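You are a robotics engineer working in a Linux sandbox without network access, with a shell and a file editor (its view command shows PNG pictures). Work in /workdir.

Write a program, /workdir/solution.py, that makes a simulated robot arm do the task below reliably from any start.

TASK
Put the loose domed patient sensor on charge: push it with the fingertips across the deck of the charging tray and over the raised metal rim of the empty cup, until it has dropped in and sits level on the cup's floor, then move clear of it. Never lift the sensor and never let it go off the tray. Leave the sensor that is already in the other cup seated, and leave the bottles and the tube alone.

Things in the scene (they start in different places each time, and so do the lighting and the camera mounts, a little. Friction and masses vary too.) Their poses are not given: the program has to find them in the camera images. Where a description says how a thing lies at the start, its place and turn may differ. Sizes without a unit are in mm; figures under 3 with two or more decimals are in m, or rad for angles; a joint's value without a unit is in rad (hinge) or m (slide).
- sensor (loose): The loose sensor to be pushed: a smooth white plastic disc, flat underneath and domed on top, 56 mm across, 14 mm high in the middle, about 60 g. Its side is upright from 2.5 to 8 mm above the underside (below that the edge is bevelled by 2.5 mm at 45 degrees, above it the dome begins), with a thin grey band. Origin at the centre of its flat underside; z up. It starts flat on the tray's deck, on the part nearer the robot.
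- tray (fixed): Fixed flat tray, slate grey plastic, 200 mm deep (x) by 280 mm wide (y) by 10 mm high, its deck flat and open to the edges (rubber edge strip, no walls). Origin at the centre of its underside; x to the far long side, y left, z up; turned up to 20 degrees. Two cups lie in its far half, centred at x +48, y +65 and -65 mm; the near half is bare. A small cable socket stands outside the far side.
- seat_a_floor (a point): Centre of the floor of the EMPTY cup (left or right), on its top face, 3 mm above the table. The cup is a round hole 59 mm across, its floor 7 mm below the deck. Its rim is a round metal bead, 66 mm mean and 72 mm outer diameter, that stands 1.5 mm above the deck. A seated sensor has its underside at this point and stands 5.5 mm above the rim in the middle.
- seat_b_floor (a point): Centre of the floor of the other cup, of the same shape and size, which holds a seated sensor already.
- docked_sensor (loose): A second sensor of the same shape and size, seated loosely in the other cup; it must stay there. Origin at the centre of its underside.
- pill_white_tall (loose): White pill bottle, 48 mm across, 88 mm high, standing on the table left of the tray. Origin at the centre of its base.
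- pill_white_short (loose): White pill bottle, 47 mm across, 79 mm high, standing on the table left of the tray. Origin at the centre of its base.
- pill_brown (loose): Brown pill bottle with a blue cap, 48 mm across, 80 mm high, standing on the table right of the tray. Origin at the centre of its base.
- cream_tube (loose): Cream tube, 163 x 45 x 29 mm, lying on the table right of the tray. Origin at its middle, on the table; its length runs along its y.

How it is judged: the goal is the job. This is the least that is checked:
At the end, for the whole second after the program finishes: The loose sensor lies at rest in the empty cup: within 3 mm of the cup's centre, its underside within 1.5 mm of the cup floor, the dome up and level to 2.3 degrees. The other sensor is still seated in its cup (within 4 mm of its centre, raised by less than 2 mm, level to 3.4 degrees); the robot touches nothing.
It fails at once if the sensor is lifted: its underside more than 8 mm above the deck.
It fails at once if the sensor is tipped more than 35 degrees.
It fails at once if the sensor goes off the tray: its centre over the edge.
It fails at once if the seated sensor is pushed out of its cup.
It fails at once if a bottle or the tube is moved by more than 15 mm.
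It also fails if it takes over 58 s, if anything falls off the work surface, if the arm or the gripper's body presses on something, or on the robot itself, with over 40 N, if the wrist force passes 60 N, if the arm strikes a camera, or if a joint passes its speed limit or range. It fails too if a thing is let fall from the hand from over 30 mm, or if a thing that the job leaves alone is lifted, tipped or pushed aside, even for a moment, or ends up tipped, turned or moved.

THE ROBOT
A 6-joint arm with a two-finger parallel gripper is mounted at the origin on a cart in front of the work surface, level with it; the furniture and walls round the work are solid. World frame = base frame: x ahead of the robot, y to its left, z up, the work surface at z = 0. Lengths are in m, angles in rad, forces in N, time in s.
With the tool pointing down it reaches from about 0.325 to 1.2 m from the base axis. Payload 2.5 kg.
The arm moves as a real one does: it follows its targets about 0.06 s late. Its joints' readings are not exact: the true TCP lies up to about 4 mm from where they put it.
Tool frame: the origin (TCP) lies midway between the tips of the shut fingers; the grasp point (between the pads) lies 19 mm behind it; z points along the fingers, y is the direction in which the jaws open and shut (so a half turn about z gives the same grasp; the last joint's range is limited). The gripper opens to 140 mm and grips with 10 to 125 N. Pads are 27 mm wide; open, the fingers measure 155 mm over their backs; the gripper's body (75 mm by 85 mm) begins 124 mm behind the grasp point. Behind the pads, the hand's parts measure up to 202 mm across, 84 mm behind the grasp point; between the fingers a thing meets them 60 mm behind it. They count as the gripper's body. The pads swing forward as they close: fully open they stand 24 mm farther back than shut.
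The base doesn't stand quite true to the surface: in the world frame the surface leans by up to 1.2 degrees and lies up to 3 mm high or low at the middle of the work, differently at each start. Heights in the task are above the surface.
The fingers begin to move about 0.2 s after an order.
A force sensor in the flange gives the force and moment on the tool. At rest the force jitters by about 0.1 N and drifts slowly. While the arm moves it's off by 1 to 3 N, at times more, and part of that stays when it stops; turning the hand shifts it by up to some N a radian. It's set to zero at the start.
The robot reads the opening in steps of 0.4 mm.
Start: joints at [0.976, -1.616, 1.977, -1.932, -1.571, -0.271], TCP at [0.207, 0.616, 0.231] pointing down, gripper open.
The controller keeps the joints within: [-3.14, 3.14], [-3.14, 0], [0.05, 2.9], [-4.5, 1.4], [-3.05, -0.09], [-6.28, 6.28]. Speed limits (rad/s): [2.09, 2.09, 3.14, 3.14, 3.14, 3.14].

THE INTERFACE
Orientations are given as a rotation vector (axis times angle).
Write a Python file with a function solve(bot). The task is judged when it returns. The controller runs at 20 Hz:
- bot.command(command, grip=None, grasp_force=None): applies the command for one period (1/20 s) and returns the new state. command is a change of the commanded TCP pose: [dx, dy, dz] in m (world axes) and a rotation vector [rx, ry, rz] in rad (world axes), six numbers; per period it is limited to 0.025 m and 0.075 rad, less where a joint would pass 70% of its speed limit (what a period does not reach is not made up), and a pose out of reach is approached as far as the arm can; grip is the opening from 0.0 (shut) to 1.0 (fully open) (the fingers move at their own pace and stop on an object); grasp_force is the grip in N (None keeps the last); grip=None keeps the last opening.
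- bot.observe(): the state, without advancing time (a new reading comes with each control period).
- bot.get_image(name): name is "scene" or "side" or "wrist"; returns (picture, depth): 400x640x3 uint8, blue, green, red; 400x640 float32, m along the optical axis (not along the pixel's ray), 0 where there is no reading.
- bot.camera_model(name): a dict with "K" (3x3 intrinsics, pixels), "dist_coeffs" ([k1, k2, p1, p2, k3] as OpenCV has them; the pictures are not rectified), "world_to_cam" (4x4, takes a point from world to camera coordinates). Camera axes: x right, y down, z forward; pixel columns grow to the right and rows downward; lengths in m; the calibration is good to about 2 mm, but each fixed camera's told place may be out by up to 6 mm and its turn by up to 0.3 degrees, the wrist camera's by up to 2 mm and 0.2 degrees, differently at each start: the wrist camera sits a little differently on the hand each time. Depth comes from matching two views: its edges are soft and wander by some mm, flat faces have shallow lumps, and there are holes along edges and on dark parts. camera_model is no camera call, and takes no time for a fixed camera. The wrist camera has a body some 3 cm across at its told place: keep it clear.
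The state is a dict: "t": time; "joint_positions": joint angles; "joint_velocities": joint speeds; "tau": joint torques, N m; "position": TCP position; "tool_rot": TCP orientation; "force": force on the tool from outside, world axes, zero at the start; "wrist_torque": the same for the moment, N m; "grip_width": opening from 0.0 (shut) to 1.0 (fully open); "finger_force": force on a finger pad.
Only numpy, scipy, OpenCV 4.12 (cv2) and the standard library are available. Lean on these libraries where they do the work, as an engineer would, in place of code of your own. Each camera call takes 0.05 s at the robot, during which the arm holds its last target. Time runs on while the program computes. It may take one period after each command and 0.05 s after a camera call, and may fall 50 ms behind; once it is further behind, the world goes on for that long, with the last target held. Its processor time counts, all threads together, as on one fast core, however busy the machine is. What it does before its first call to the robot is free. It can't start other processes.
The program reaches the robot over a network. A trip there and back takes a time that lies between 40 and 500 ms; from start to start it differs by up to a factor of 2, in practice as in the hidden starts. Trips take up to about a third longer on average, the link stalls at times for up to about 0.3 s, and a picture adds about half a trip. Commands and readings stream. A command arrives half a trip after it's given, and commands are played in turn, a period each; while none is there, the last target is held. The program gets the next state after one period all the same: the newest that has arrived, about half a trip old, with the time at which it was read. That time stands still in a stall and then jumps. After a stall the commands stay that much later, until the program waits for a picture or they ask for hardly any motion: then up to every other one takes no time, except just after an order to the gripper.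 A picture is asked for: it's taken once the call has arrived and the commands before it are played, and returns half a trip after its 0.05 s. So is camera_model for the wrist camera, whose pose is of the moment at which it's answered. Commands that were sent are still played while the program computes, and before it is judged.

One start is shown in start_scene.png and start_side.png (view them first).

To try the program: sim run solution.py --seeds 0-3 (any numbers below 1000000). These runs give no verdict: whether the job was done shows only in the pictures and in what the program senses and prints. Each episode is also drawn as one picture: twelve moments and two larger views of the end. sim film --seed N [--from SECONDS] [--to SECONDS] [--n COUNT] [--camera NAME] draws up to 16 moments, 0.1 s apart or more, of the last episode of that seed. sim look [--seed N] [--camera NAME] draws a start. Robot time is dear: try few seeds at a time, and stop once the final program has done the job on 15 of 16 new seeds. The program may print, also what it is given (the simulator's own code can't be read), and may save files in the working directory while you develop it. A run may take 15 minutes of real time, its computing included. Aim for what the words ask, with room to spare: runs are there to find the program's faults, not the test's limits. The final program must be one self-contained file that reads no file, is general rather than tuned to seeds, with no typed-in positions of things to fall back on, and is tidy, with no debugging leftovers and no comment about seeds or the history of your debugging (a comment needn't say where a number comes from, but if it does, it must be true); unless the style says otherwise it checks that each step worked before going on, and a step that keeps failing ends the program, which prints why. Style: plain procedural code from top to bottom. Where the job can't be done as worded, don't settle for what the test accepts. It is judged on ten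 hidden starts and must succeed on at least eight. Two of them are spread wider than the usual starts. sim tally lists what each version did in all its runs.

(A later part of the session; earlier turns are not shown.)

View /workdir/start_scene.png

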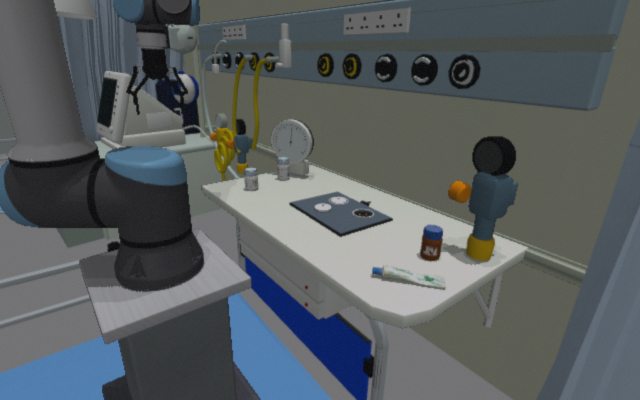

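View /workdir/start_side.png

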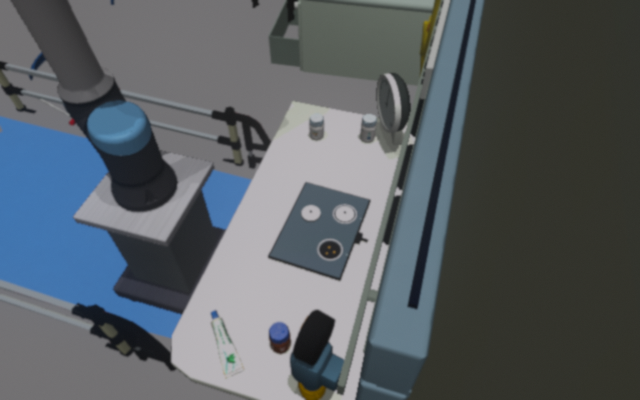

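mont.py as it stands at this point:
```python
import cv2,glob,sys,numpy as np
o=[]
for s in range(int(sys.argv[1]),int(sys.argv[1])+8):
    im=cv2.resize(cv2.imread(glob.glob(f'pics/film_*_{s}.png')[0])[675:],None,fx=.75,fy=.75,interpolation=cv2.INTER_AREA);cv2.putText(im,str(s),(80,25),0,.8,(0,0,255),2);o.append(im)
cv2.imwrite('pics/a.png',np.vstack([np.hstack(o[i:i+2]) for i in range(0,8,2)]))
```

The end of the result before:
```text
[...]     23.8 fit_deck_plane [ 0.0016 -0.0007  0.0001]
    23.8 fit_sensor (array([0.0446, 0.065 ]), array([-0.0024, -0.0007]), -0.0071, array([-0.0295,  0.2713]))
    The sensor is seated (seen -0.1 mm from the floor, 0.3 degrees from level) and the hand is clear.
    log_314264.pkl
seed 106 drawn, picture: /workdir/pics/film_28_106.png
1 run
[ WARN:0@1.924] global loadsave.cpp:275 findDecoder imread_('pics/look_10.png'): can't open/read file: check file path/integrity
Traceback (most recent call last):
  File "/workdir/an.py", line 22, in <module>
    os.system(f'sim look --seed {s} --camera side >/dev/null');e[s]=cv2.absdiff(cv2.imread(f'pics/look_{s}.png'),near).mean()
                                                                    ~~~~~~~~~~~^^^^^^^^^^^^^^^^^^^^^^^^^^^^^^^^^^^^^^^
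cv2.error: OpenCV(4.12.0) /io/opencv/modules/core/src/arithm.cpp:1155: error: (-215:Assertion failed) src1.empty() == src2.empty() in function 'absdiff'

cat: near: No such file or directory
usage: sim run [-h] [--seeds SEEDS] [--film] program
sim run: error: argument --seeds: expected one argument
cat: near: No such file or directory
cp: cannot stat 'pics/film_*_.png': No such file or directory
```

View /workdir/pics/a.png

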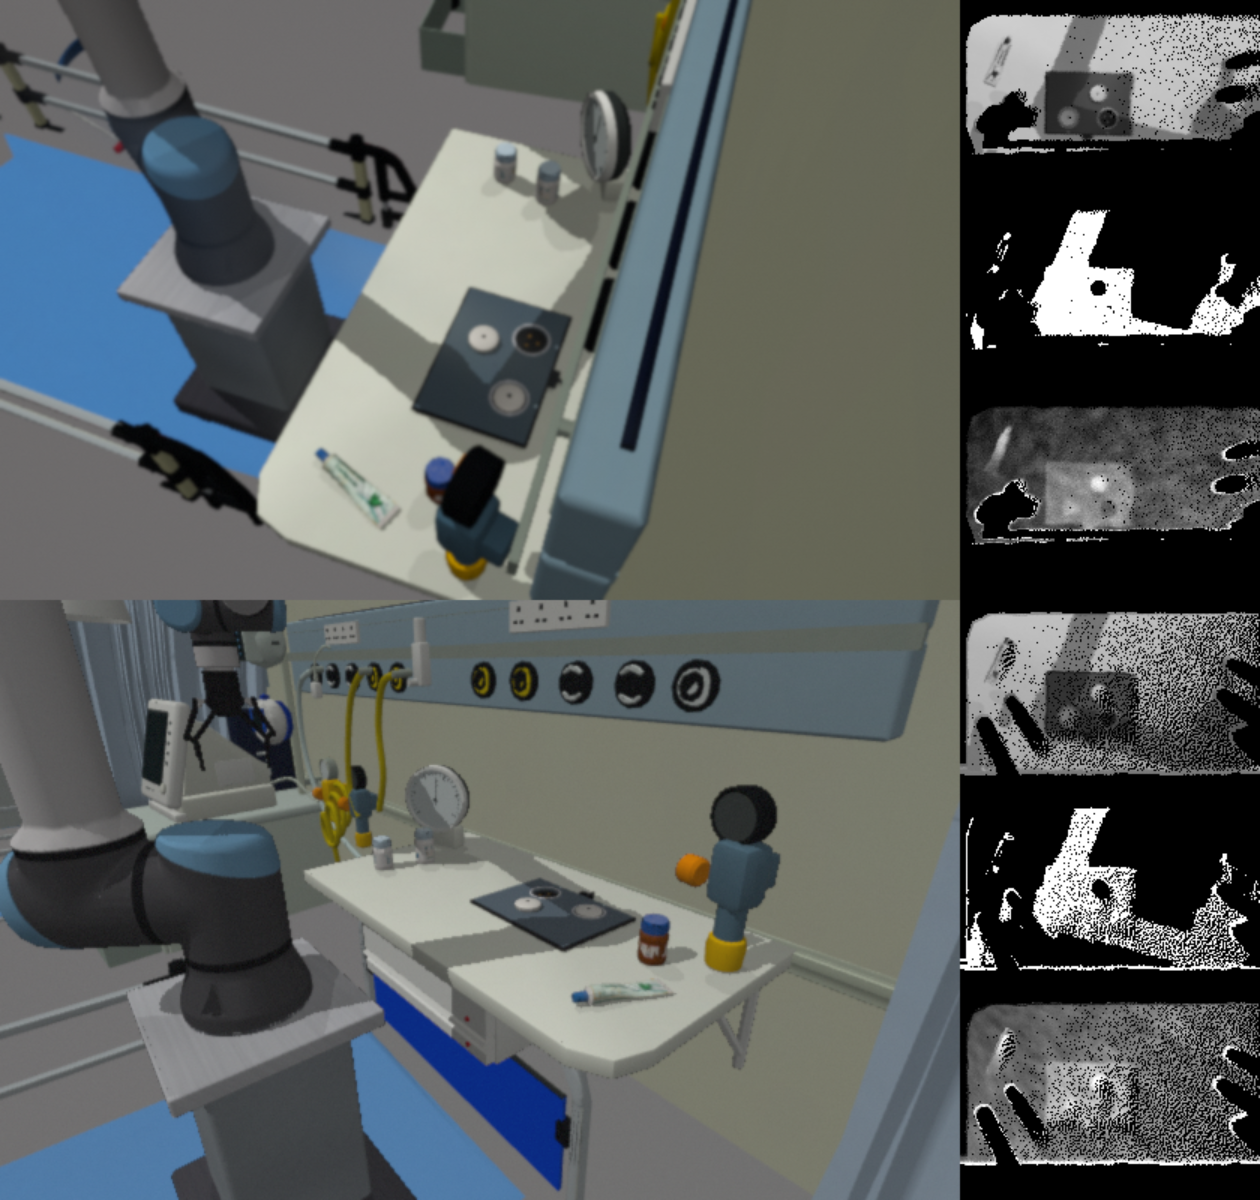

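```bash
cd /workdir; sim run dev.py --seeds 18; cp pics/film_*_18.png pics/b.png
```

View /workdir/pics/b.png

```text
seed 18: ran (25.66 s, 0.1 s of it while the program computed)
  peaks (forces smoothed over 0.04 s; joint_speed as a share of its limit): {'wrist_N': 17.89, 'joint_speed': 0.37}
  printed:
    0.2 find_tray (array([ 0.4632, -0.0202,  0.01  ]), array([ 0.9578, -0.2873]))
    4.7 fit_deck_plane [0.0104 0.0049 0.0003]
    4.7 fit_cup (array([0.0446, 0.0582]), array([0.0006, 0.0002]))
    4.7 fit_sensor (array([ 0.0436, -0.0721]), array([-0.0004, -0.0001]), -0.0072, array([-0.6497,  0.4656]))
    4.7 fit_sensor (array([-0.0549,  0.0702]), array([-0.0009,  0.0002]), -0.0, array([ 0.22  , -0.5505]))
    4.7 survey (array([ 0.4575, -0.0254,  0.0102]), array([ 0.9556, -0.2944]), array([0.048 , 0.0652]), array([ 0.048 , -0.0652]), array([-0.0549,  0.0702]))
    4.7 plan_push (array([0.048 , 0.0652]), array([ 0.9988, -0.0488]))
    13.4 touch_deck -0.0017
    17.8 fit_deck_plane [ 0.0009 -0.0003  0.0002]
    17.9 fit_sensor (array([-0.0201,  0.0679]), array([-0.0002, -0.0006]), -0.0, array([0.6074, 0.0848]))
    17.9 fit_cup (array([0.0468, 0.0659]), array([-0.0012,  0.0007]))
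    24.3 fit_deck_plane [ 0.0023 -0.0001  0.0001]
    24.3 fit_sensor (array([0.0462, 0.0668]), array([-0.0018,  0.0004]), -0.0071, array([-0.3161,  0.3442]))
    The sensor is seated (seen -0.1 mm from the floor, 0.5 degrees from level) and the hand is clear.
    log_314264.pkl
seed 18 drawn, picture: /workdir/pics/film_29_18.png
1 run
```

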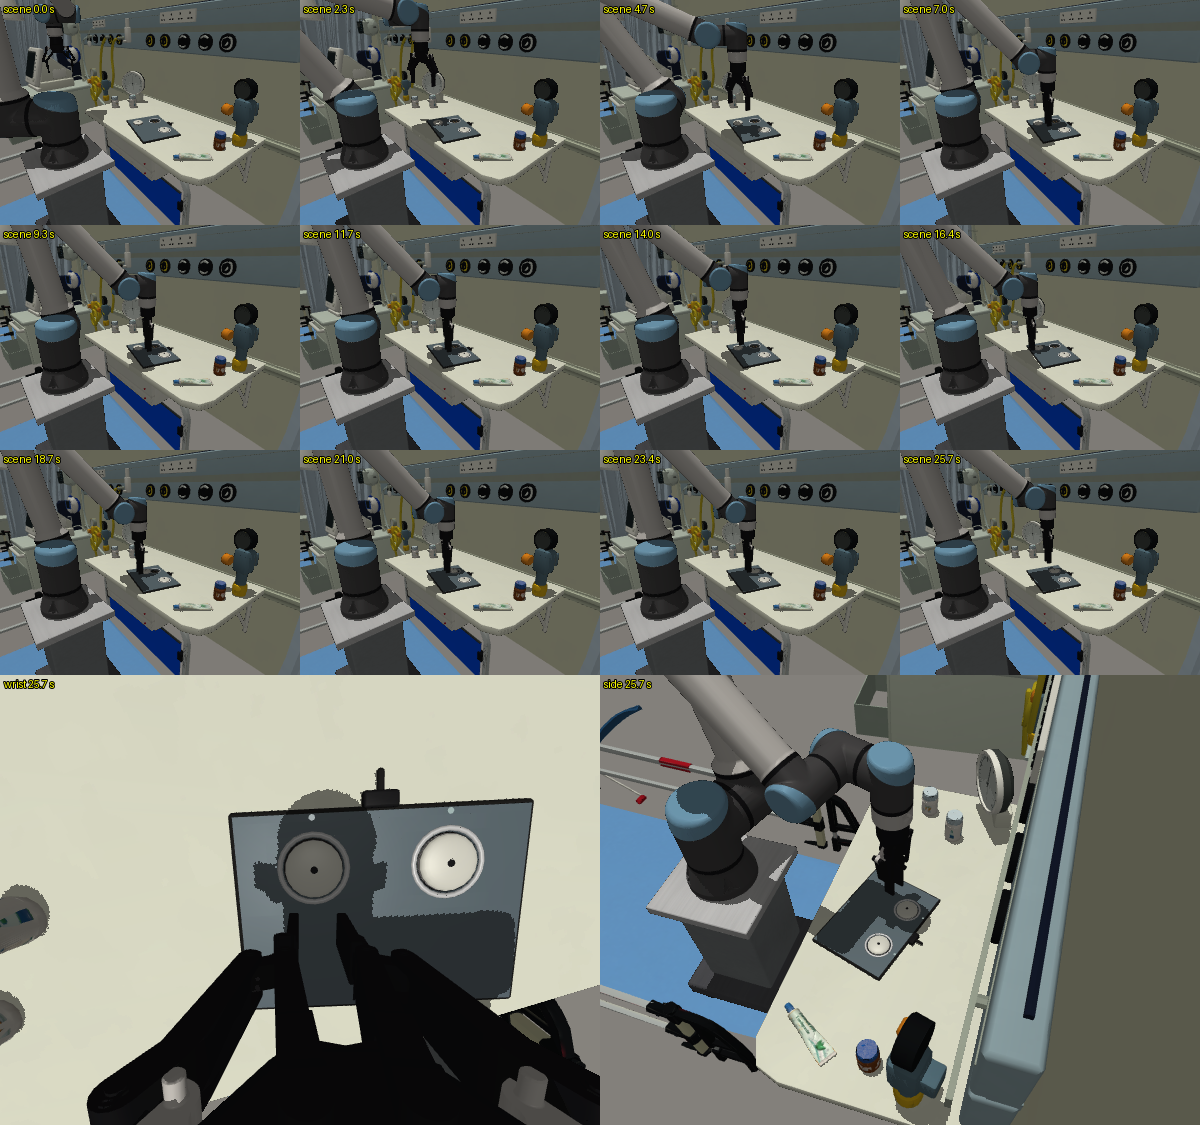

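```bash
cd /workdir; sim run solution.py --seeds 200-207 | grep -v -e drawn -e printed | sed 's/(forces.*limit)//'; python3 mont.py 200
```

View /workdir/pics/a.png

```text
seed 200: ran (24.14 s, 0.06 s of it while the program computed)
  peaks : {'wrist_N': 7.61, 'joint_speed': 0.31}
    The sensor is seated (seen -0.1 mm from the floor, 0.1 degrees from level) and the hand is clear.
seed 201: ran (23.97 s, 0.07 s of it while the program computed)
  peaks : {'wrist_N': 3.75, 'joint_speed': 0.33}
    The sensor is seated (seen -0.1 mm from the floor, 0.3 degrees from level) and the hand is clear.
seed 202: ran (23.09 s, 0.07 s of it while the program computed)
  peaks : {'wrist_N': 8.93, 'joint_speed': 0.4}
    The sensor is seated (seen -0.0 mm from the floor, 0.2 degrees from level) and the hand is clear.
seed 203: ran (24.36 s, 0.12 s of it while the program computed)
  peaks : {'wrist_N': 8.47, 'joint_speed': 0.37}
    The sensor is seated (seen -0.1 mm from the floor, 0.2 degrees from level) and the hand is clear.
seed 204: ran (24.47 s, 0.21 s of it while the program computed)
  peaks : {'wrist_N': 12.89, 'joint_speed': 0.31}
    The sensor is seated (seen -0.0 mm from the floor, 0.4 degrees from level) and the hand is clear.
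seed 205: ran (25.32 s, 0.18 s of it while the program computed)
  peaks : {'wrist_N': 7.98, 'joint_speed': 0.36}
    The sensor is seated (seen -0.0 mm from the floor, 0.6 degrees from level) and the hand is clear.
seed 206: ran (24.74 s, 0.16 s of it while the program computed)
  peaks : {'wrist_N': 18.12, 'joint_speed': 0.37}
    The sensor is seated (seen -0.1 mm from the floor, 0.2 degrees from level) and the hand is clear.
seed 207: ran (24.12 s, 0.2 s of it while the program computed)
  peaks : {'wrist_N': 3.45, 'joint_speed': 0.34}
    The sensor is seated (seen -0.1 mm from the floor, 0.5 degrees from level) and the hand is clear.
8 run
```

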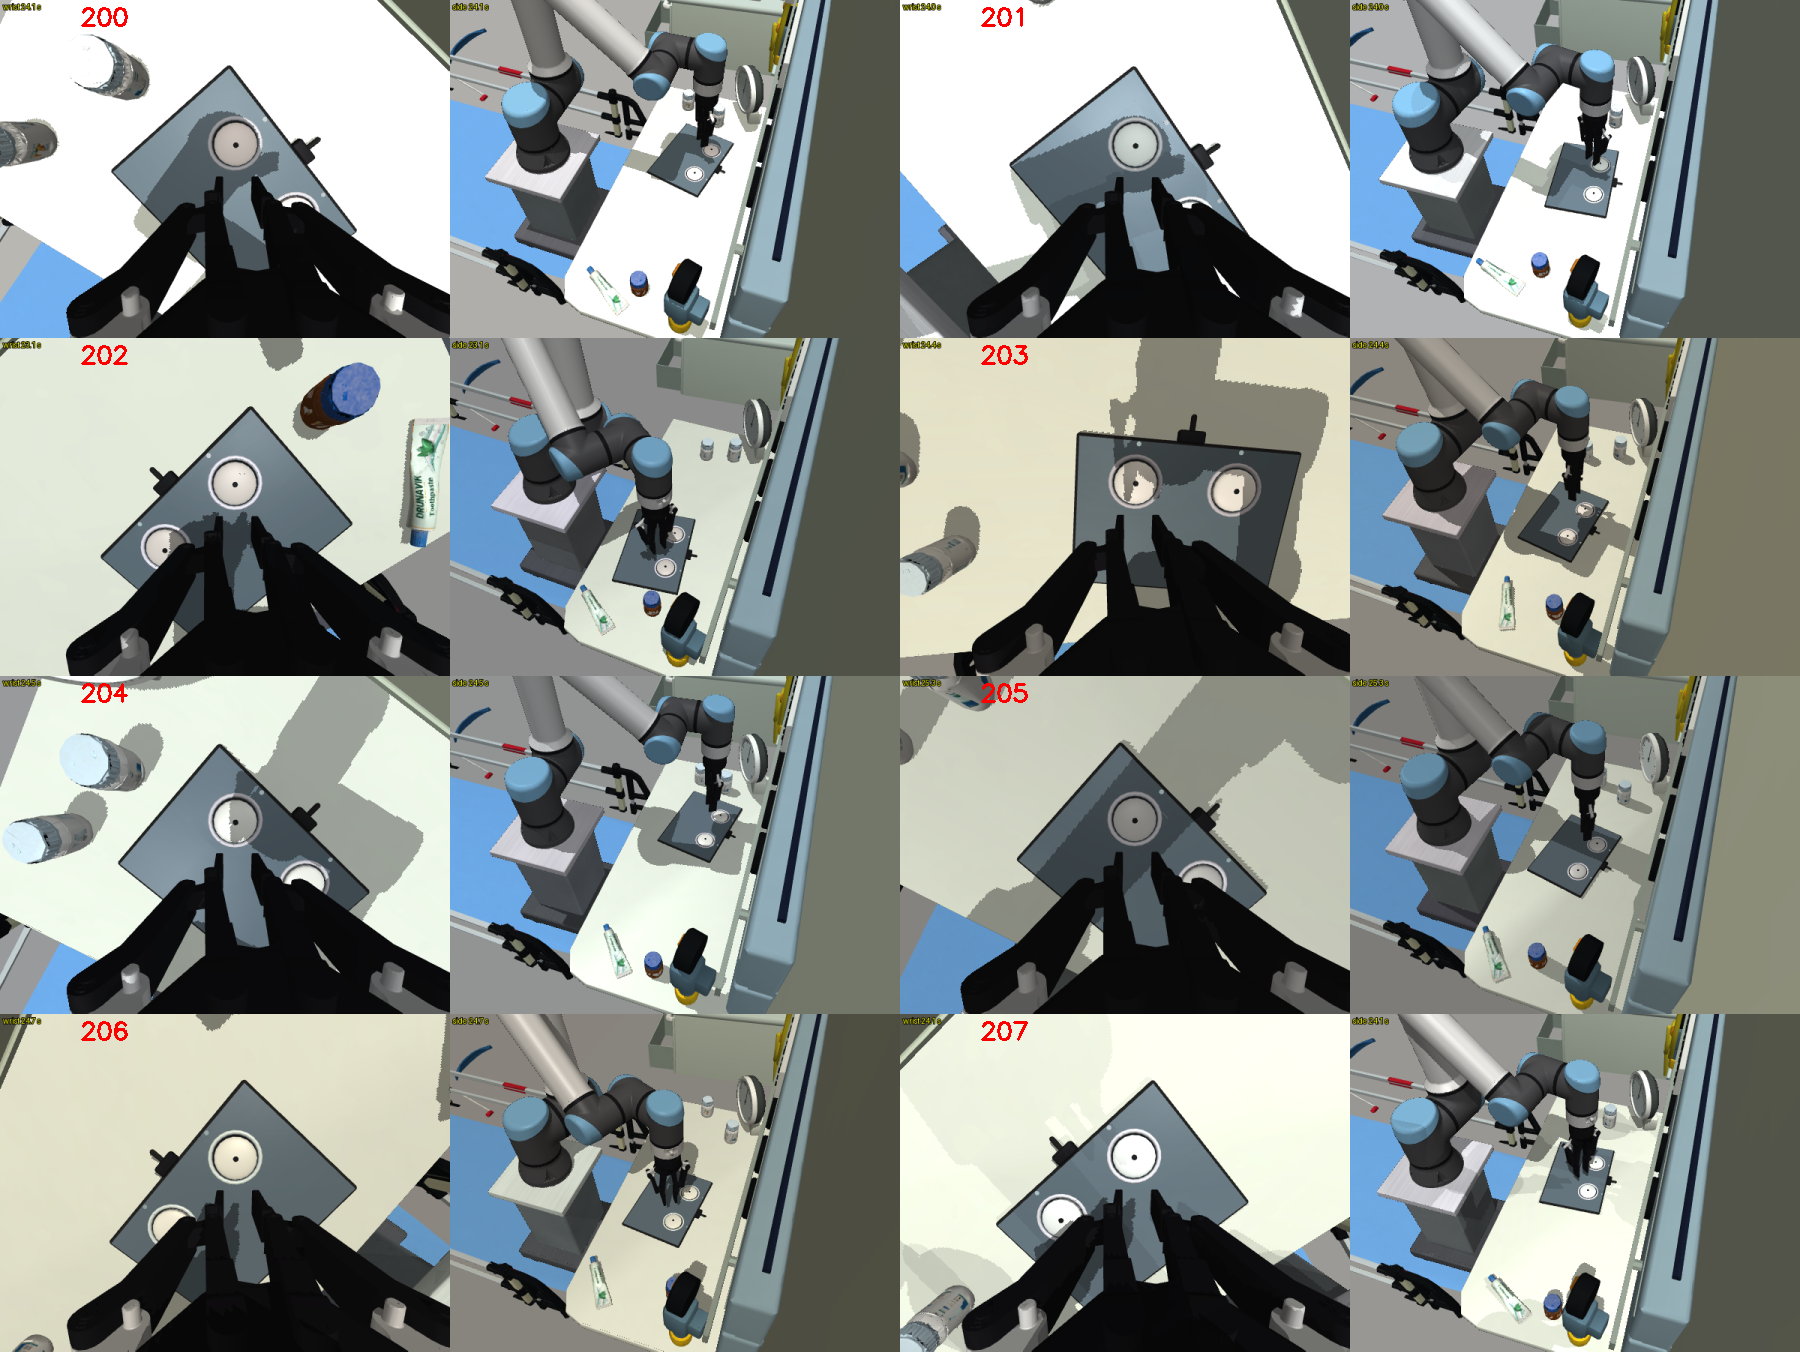

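```bash
cd /workdir; sim run solution.py --seeds 208-215 | grep -v -e drawn -e printed | sed 's/(forces.*limit)//'; python3 mont.py 208; sim tally | tail -20; python3 -c "
import pickle,numpy as np
S=np.array(pickle.load(open('log_314264.pkl','rb'))['st']);f=np.linalg.norm(S[:,4:],axis=1);print(S[f.argmax()],f[S[:,0]>14].max())"; sed -n '/steps of the job/,$p' solution.py
```

View /workdir/pics/a.png

```text
seed 208: ran (25.13 s, 0.12 s of it while the program computed)
  peaks : {'wrist_N': 12.2, 'joint_speed': 0.32}
    The sensor is seated (seen +0.1 mm from the floor, 0.3 degrees from level) and the hand is clear.
seed 209: ran (24.67 s, 0.12 s of it while the program computed)
  peaks : {'wrist_N': 7.24, 'joint_speed': 0.3}
    The sensor is seated (seen -0.0 mm from the floor, 0.2 degrees from level) and the hand is clear.
seed 210: ran (27.41 s, 0.13 s of it while the program computed)
  peaks : {'wrist_N': 7.44, 'joint_speed': 0.37}
    The sensor is seated (seen -0.1 mm from the floor, 0.7 degrees from level) and the hand is clear.
seed 211: ran (24.75 s, 0.13 s of it while the program computed)
  peaks : {'wrist_N': 8.14, 'joint_speed': 0.33}
    The sensor is seated (seen -0.1 mm from the floor, 0.6 degrees from level) and the hand is clear.
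seed 212: ran (24.52 s, 0.21 s of it while the program computed)
  peaks : {'wrist_N': 13.88, 'joint_speed': 0.36}
    The sensor is seated (seen -0.1 mm from the floor, 0.3 degrees from level) and the hand is clear.
seed 213: ran (27.83 s, 0.13 s of it while the program computed)
  peaks : {'wrist_N': 14.75, 'joint_speed': 0.31}
    The sensor is seated (seen -0.0 mm from the floor, 0.3 degrees from level) and the hand is clear.
seed 214: ran (26.01 s, 0.13 s of it while the program computed)
  peaks : {'wrist_N': 11.66, 'joint_speed': 0.36}
    The sensor is seated (seen +0.1 mm from the floor, 0.2 degrees from level) and the hand is clear.
seed 215: ran (25.37 s, 0.13 s of it while the program computed)
  peaks : {'wrist_N': 9.5, 'joint_speed': 0.34}
    The sensor is seated (seen -0.1 mm from the floor, 0.3 degrees from level) and the hand is clear.
8 run
version 1, probe.py: 1 runs, on seeds 0; peak wrist force 0 N, highest fall 0 mm, largest shift of a thing to be left alone 0 mm
version 2, probe.py: 1 runs, on seeds 0; peak wrist force 31 N, highest fall 0 mm, largest shift of a thing to be left alone 0 mm
version 3, dev.py: 3 runs, on seeds 0-2; peak wrist force 10 N, highest fall 1 mm, largest shift of a thing to be left alone 0 mm
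version 4, dev.py: 2 runs, on seeds 3-4; peak wrist force 19 N, highest fall 0 mm, largest shift of a thing to be left alone 0 mm
version 5, solution.py: 8 runs, on seeds 100-107; peak wrist force 17 N, highest fall 1 mm, largest shift of a thing to be left alone 0 mm
version 6, probe.py: 12 runs, on seeds 10-20,106; peak wrist force 0 N, highest fall 0 mm, largest shift of a thing to be left alone 0 mm
version 7, dev.py: 2 runs, on seeds 18,106; peak wrist force 18 N, highest fall 0 mm, largest shift of a thing to be left alone 0 mm
version 8, solution.py as it stands: 16 runs, on seeds 200-215; peak wrist force 18 N, highest fall 1 mm, largest shift of a thing to be left alone 0 mm
[ 1.29083000e+01  4.52048245e-01 -2.77486868e-03  8.47268673e-03
 -5.73810257e+00  3.17475349e+00  1.56919234e+01] 3.4286253055891844
# ---------------------------------------------------------------- steps of the job

def look_over_tray(bot, target, camera, rough):
    """Bring the wrist camera over the tray and survey it, from another place if that fails."""
    world, ahead = np.eye(4), [1, 0]
    x, y = rough[:2, 3] - [0.085, 0]
    travel(bot, target, world, [max(x, MIN_REACH + 0.1), y], 0.20, ahead, 0.3)
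    for aside in (0, 0.04, -0.04):
        travel(bot, target, world, [max(x, MIN_REACH + 0.03), y + aside], 0.12, ahead, 0.2)
        try:
            return survey(bot, camera, rough)
        except StepFailed as failure:
            reason = str(failure)
    raise StepFailed(reason)


def touch_deck(bot, target, deck, cup, docked, sensor, heading):
    """Touch bare deck near the cup. Returns the TCP height at which the fingertips meet it."""
    spots = np.mgrid[-0.1:0.02:0.004, -0.14:0.14:0.004].reshape(2, -1).T
    free = on_tray(spots, FORK_RADIUS + 0.004)
    for centre, radius in ((cup, RIM_OUTER_RADIUS), (docked, RIM_OUTER_RADIUS), (sensor, SENSOR_RADIUS)):
        free &= distance(spots, centre) > radius + FORK_RADIUS + 0.008
    spot = min(spots[free], key=lambda s: distance(s, cup - FORK_REACH * heading))

    height = 0.005
    travel(bot, target, deck, spot, HOVER_HEIGHT, heading, 0.15, grip=FORK_GAP / FULL_OPENING)
    for _ in range(60):
        if abs(bot.command(np.zeros(6))["grip_width"] * FULL_OPENING - FORK_GAP) < 0.002:
            break
    else:
        raise StepFailed("the fingers do not close to the pushing gap")
    move(bot, target, deck, spot, height, heading, 0.06)

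    # The contact is stiff and the readings come late, so each small step is waited for.
    forces = [settle(bot)["force"][2]]
    while height > -0.007:
        step = -TOUCH_STEP * deck[:3, 2]
        bot.command(np.r_[step, 0, 0, 0])
        target[:3, 3] += step
        height -= TOUCH_STEP
        force = settle(bot)["force"][2]
        if force - np.median(forces) > TOUCH_FORCE:
            move(bot, target, deck, spot, HOVER_HEIGHT, heading, 0.15)
            return height + TOUCH_STEP / 2
        forces.append(force)
    move(bot, target, deck, spot, HOVER_HEIGHT, heading, 0.15)
    raise StepFailed("the fingertips do not find the deck")


def set_down_point(sensor, heading):
    return sensor - (FORK_REACH + RUN_UP) * heading


def can_push(deck, start, goal, heading, docked, spare=0.0):
    """Whether a push starts within reach, not from the wall's side, and clears the other cup."""
    behind = set_down_point(start, heading)
    nearest = start + heading * np.clip((docked - start) @ heading, 0, distance(start, goal))
    clearance = min(RIM_OUTER_RADIUS + SENSOR_RADIUS + 0.004 + spare, distance(start, docked))
    return (distance(transform(deck, [*behind, 0]), [0, 0]) > MIN_REACH + spare
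            and behind[0] < CUP_X + 0.015
            and distance(behind, docked) > RIM_OUTER_RADIUS + FORK_RADIUS
            and distance(nearest, docked) >= clearance)


def plan_push(deck, sensor, slope, cup, docked):
    """The next push's goal and heading: the cup, or else a point from which it can be reached."""
    hanging = distance(sensor, cup) < 0.006 and np.linalg.norm(slope) > LEVEL_SLOPE
    heading = -unit(slope) if hanging else unit(cup - sensor)
    if can_push(deck, sensor, cup, heading, docked):
        return cup, heading
    vias = np.mgrid[-0.06:-0.025:0.01, -0.1:0.101:0.01].reshape(2, -1).T
    vias = vias[distance(vias, sensor) > 0.015]
    for via in sorted(vias, key=lambda v: distance(v, sensor) + distance(v, cup)):
        if (can_push(deck, sensor, via, unit(via - sensor), docked)
                and can_push(deck, via, cup, unit(cup - via), docked, spare=0.005)):
            return via, unit(via - sensor)
    raise StepFailed("there is no free way to push the sensor to the cup")


def push(bot, target, camera, deck, height, sensor, goal, heading, cup):
    """Set the fork down behind the sensor and push it to goal; stops early if that goes wrong.

    Returns the camera and the cup, corrected by what was seen on the way.
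    """
    def slide(xy, speed):
        return move(bot, target, deck, xy - FORK_REACH * heading, height, heading, speed, guarded=True)

    travel(bot, target, deck, set_down_point(sensor, heading), HOVER_HEIGHT, heading, 0.15)
    if not slide(sensor - RUN_UP * heading, 0.04):
        return camera, cup
    if distance(goal, cup) > AIM_DISTANCE:
        slide(goal, 0.04)
        return camera, cup

    # Once it pushes, the fork fixes where the sensor is. One picture of both the sensor
    # and the cup then gives the camera's error, and the cup's place free of that error.
    if distance(sensor, cup) > 0.05:
        sensor = cup - min(AIM_DISTANCE, distance(sensor, cup) - 0.008) * heading
        if not slide(sensor, 0.04):
            return camera, cup
        points = scan_deck(bot, camera, deck)
        offset = fit_sensor(points, sensor, cup)[0] - sensor
        if np.linalg.norm(offset) > 0.007:
            print("The sensor is not in the fork.")
            return camera, cup
        uncovered = distance(points, sensor + offset) > SENSOR_RADIUS + 0.003
        cup = fit_cup(points[uncovered], cup) - offset
        rays, error = camera
        camera = rays, error + target[:3, :3].T @ deck[:3, :2] @ offset

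    if distance(sensor, cup) < SLOW_DISTANCE or slide(cup - SLOW_DISTANCE * heading, 0.02):
        slide(cup + OVERPUSH * heading, 0.008)
    return camera, cup


def withdraw(bot, target, deck, heading):
    """Back away from the sensor and rise. Returns where the fork has left the sensor."""
    tcp = transform(np.linalg.inv(deck), target[:3, 3])
    back = tcp[:2] - 0.006 * heading
    move(bot, target, deck, back, tcp[2], heading, 0.04)
    move(bot, target, deck, back, 0.06, heading, 0.15)
    return tcp[:2] + FORK_REACH * heading


def dock_sensor(bot):
    """Do the job. Returns the seated sensor's height above the cup's floor and its tilt."""
    target = tool_frame(bot.observe())
    camera = pixel_rays(bot.camera_model("wrist")), np.zeros(3)

    rough = find_tray(bot)
    deck, cup, docked, sensor = look_over_tray(bot, target, camera, rough)
    goal, heading = plan_push(deck, sensor, np.zeros(2), cup, docked)
    push_height = touch_deck(bot, target, deck, cup, docked, sensor, heading) + PUSH_HEIGHT

    for _ in range(MAX_PUSHES):
        if bot.observe()["t"] > LAST_PUSH_START:
            raise StepFailed("the sensor is not seated and there is no time for another push")
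        camera, cup = push(bot, target, camera, deck, push_height, sensor, goal, heading, cup)
        guess = withdraw(bot, target, deck, heading)
        points = scan_deck(bot, camera, deck)
        if distance(guess, cup) > CUP_RADIUS or np.median(points[distance(points, cup) < 0.02, 2]) < 0:
            guess = find_disc(points, 0.008, 0.020, "loose sensor")
        sensor, height, slope = fit_sensor(points, guess, cup)
        if is_seated(sensor, height, slope, cup):
            return height + CUP_DEPTH, np.linalg.norm(slope)
        goal, heading = plan_push(deck, sensor, slope, cup, docked)
    raise StepFailed(f"the sensor is not seated after {MAX_PUSHES} pushes")


def solve(bot):
    try:
        height, tilt = dock_sensor(bot)
        print(f"The sensor is seated (seen {1000 * height:+.1f} mm from the floor, "
              f"{np.degrees(tilt):.1f} degrees from level) and the hand is clear.")
    except StepFailed as failure:
        print(f"Stopped: {failure}.")
```

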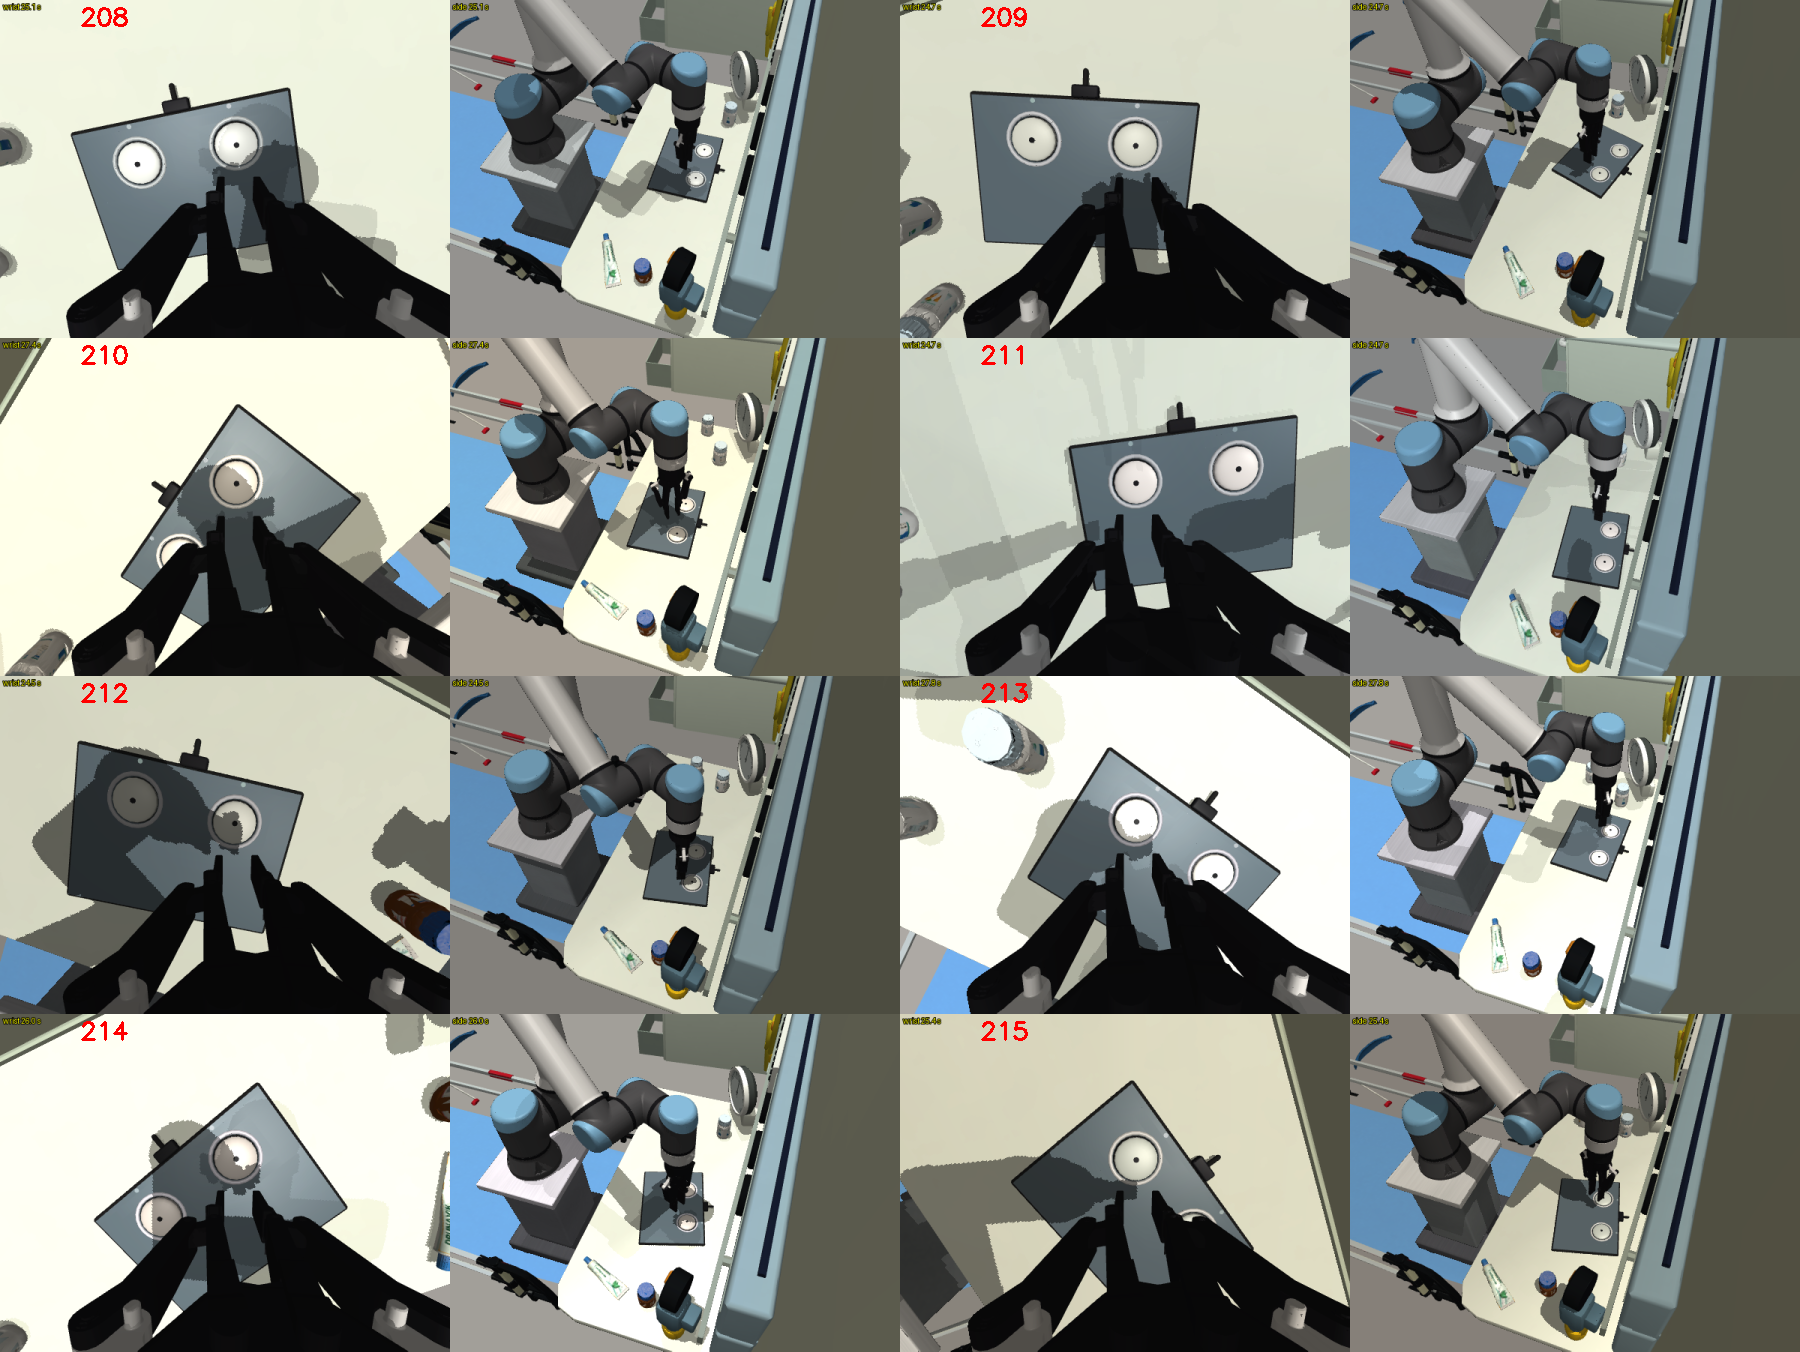

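```bash
cd /workdir; rm -rf *.pkl an.py ed.py v.py dev.py probe.py mont.py trace.txt __pycache__; ls; sim tally | tail -1
```

```text
pics
solution.py
start_scene.png
start_side.png
version 8, solution.py as it stands: 16 runs, on seeds 200-215; peak wrist force 18 N, highest fall 1 mm, largest shift of a thing to be left alone 0 mm
```

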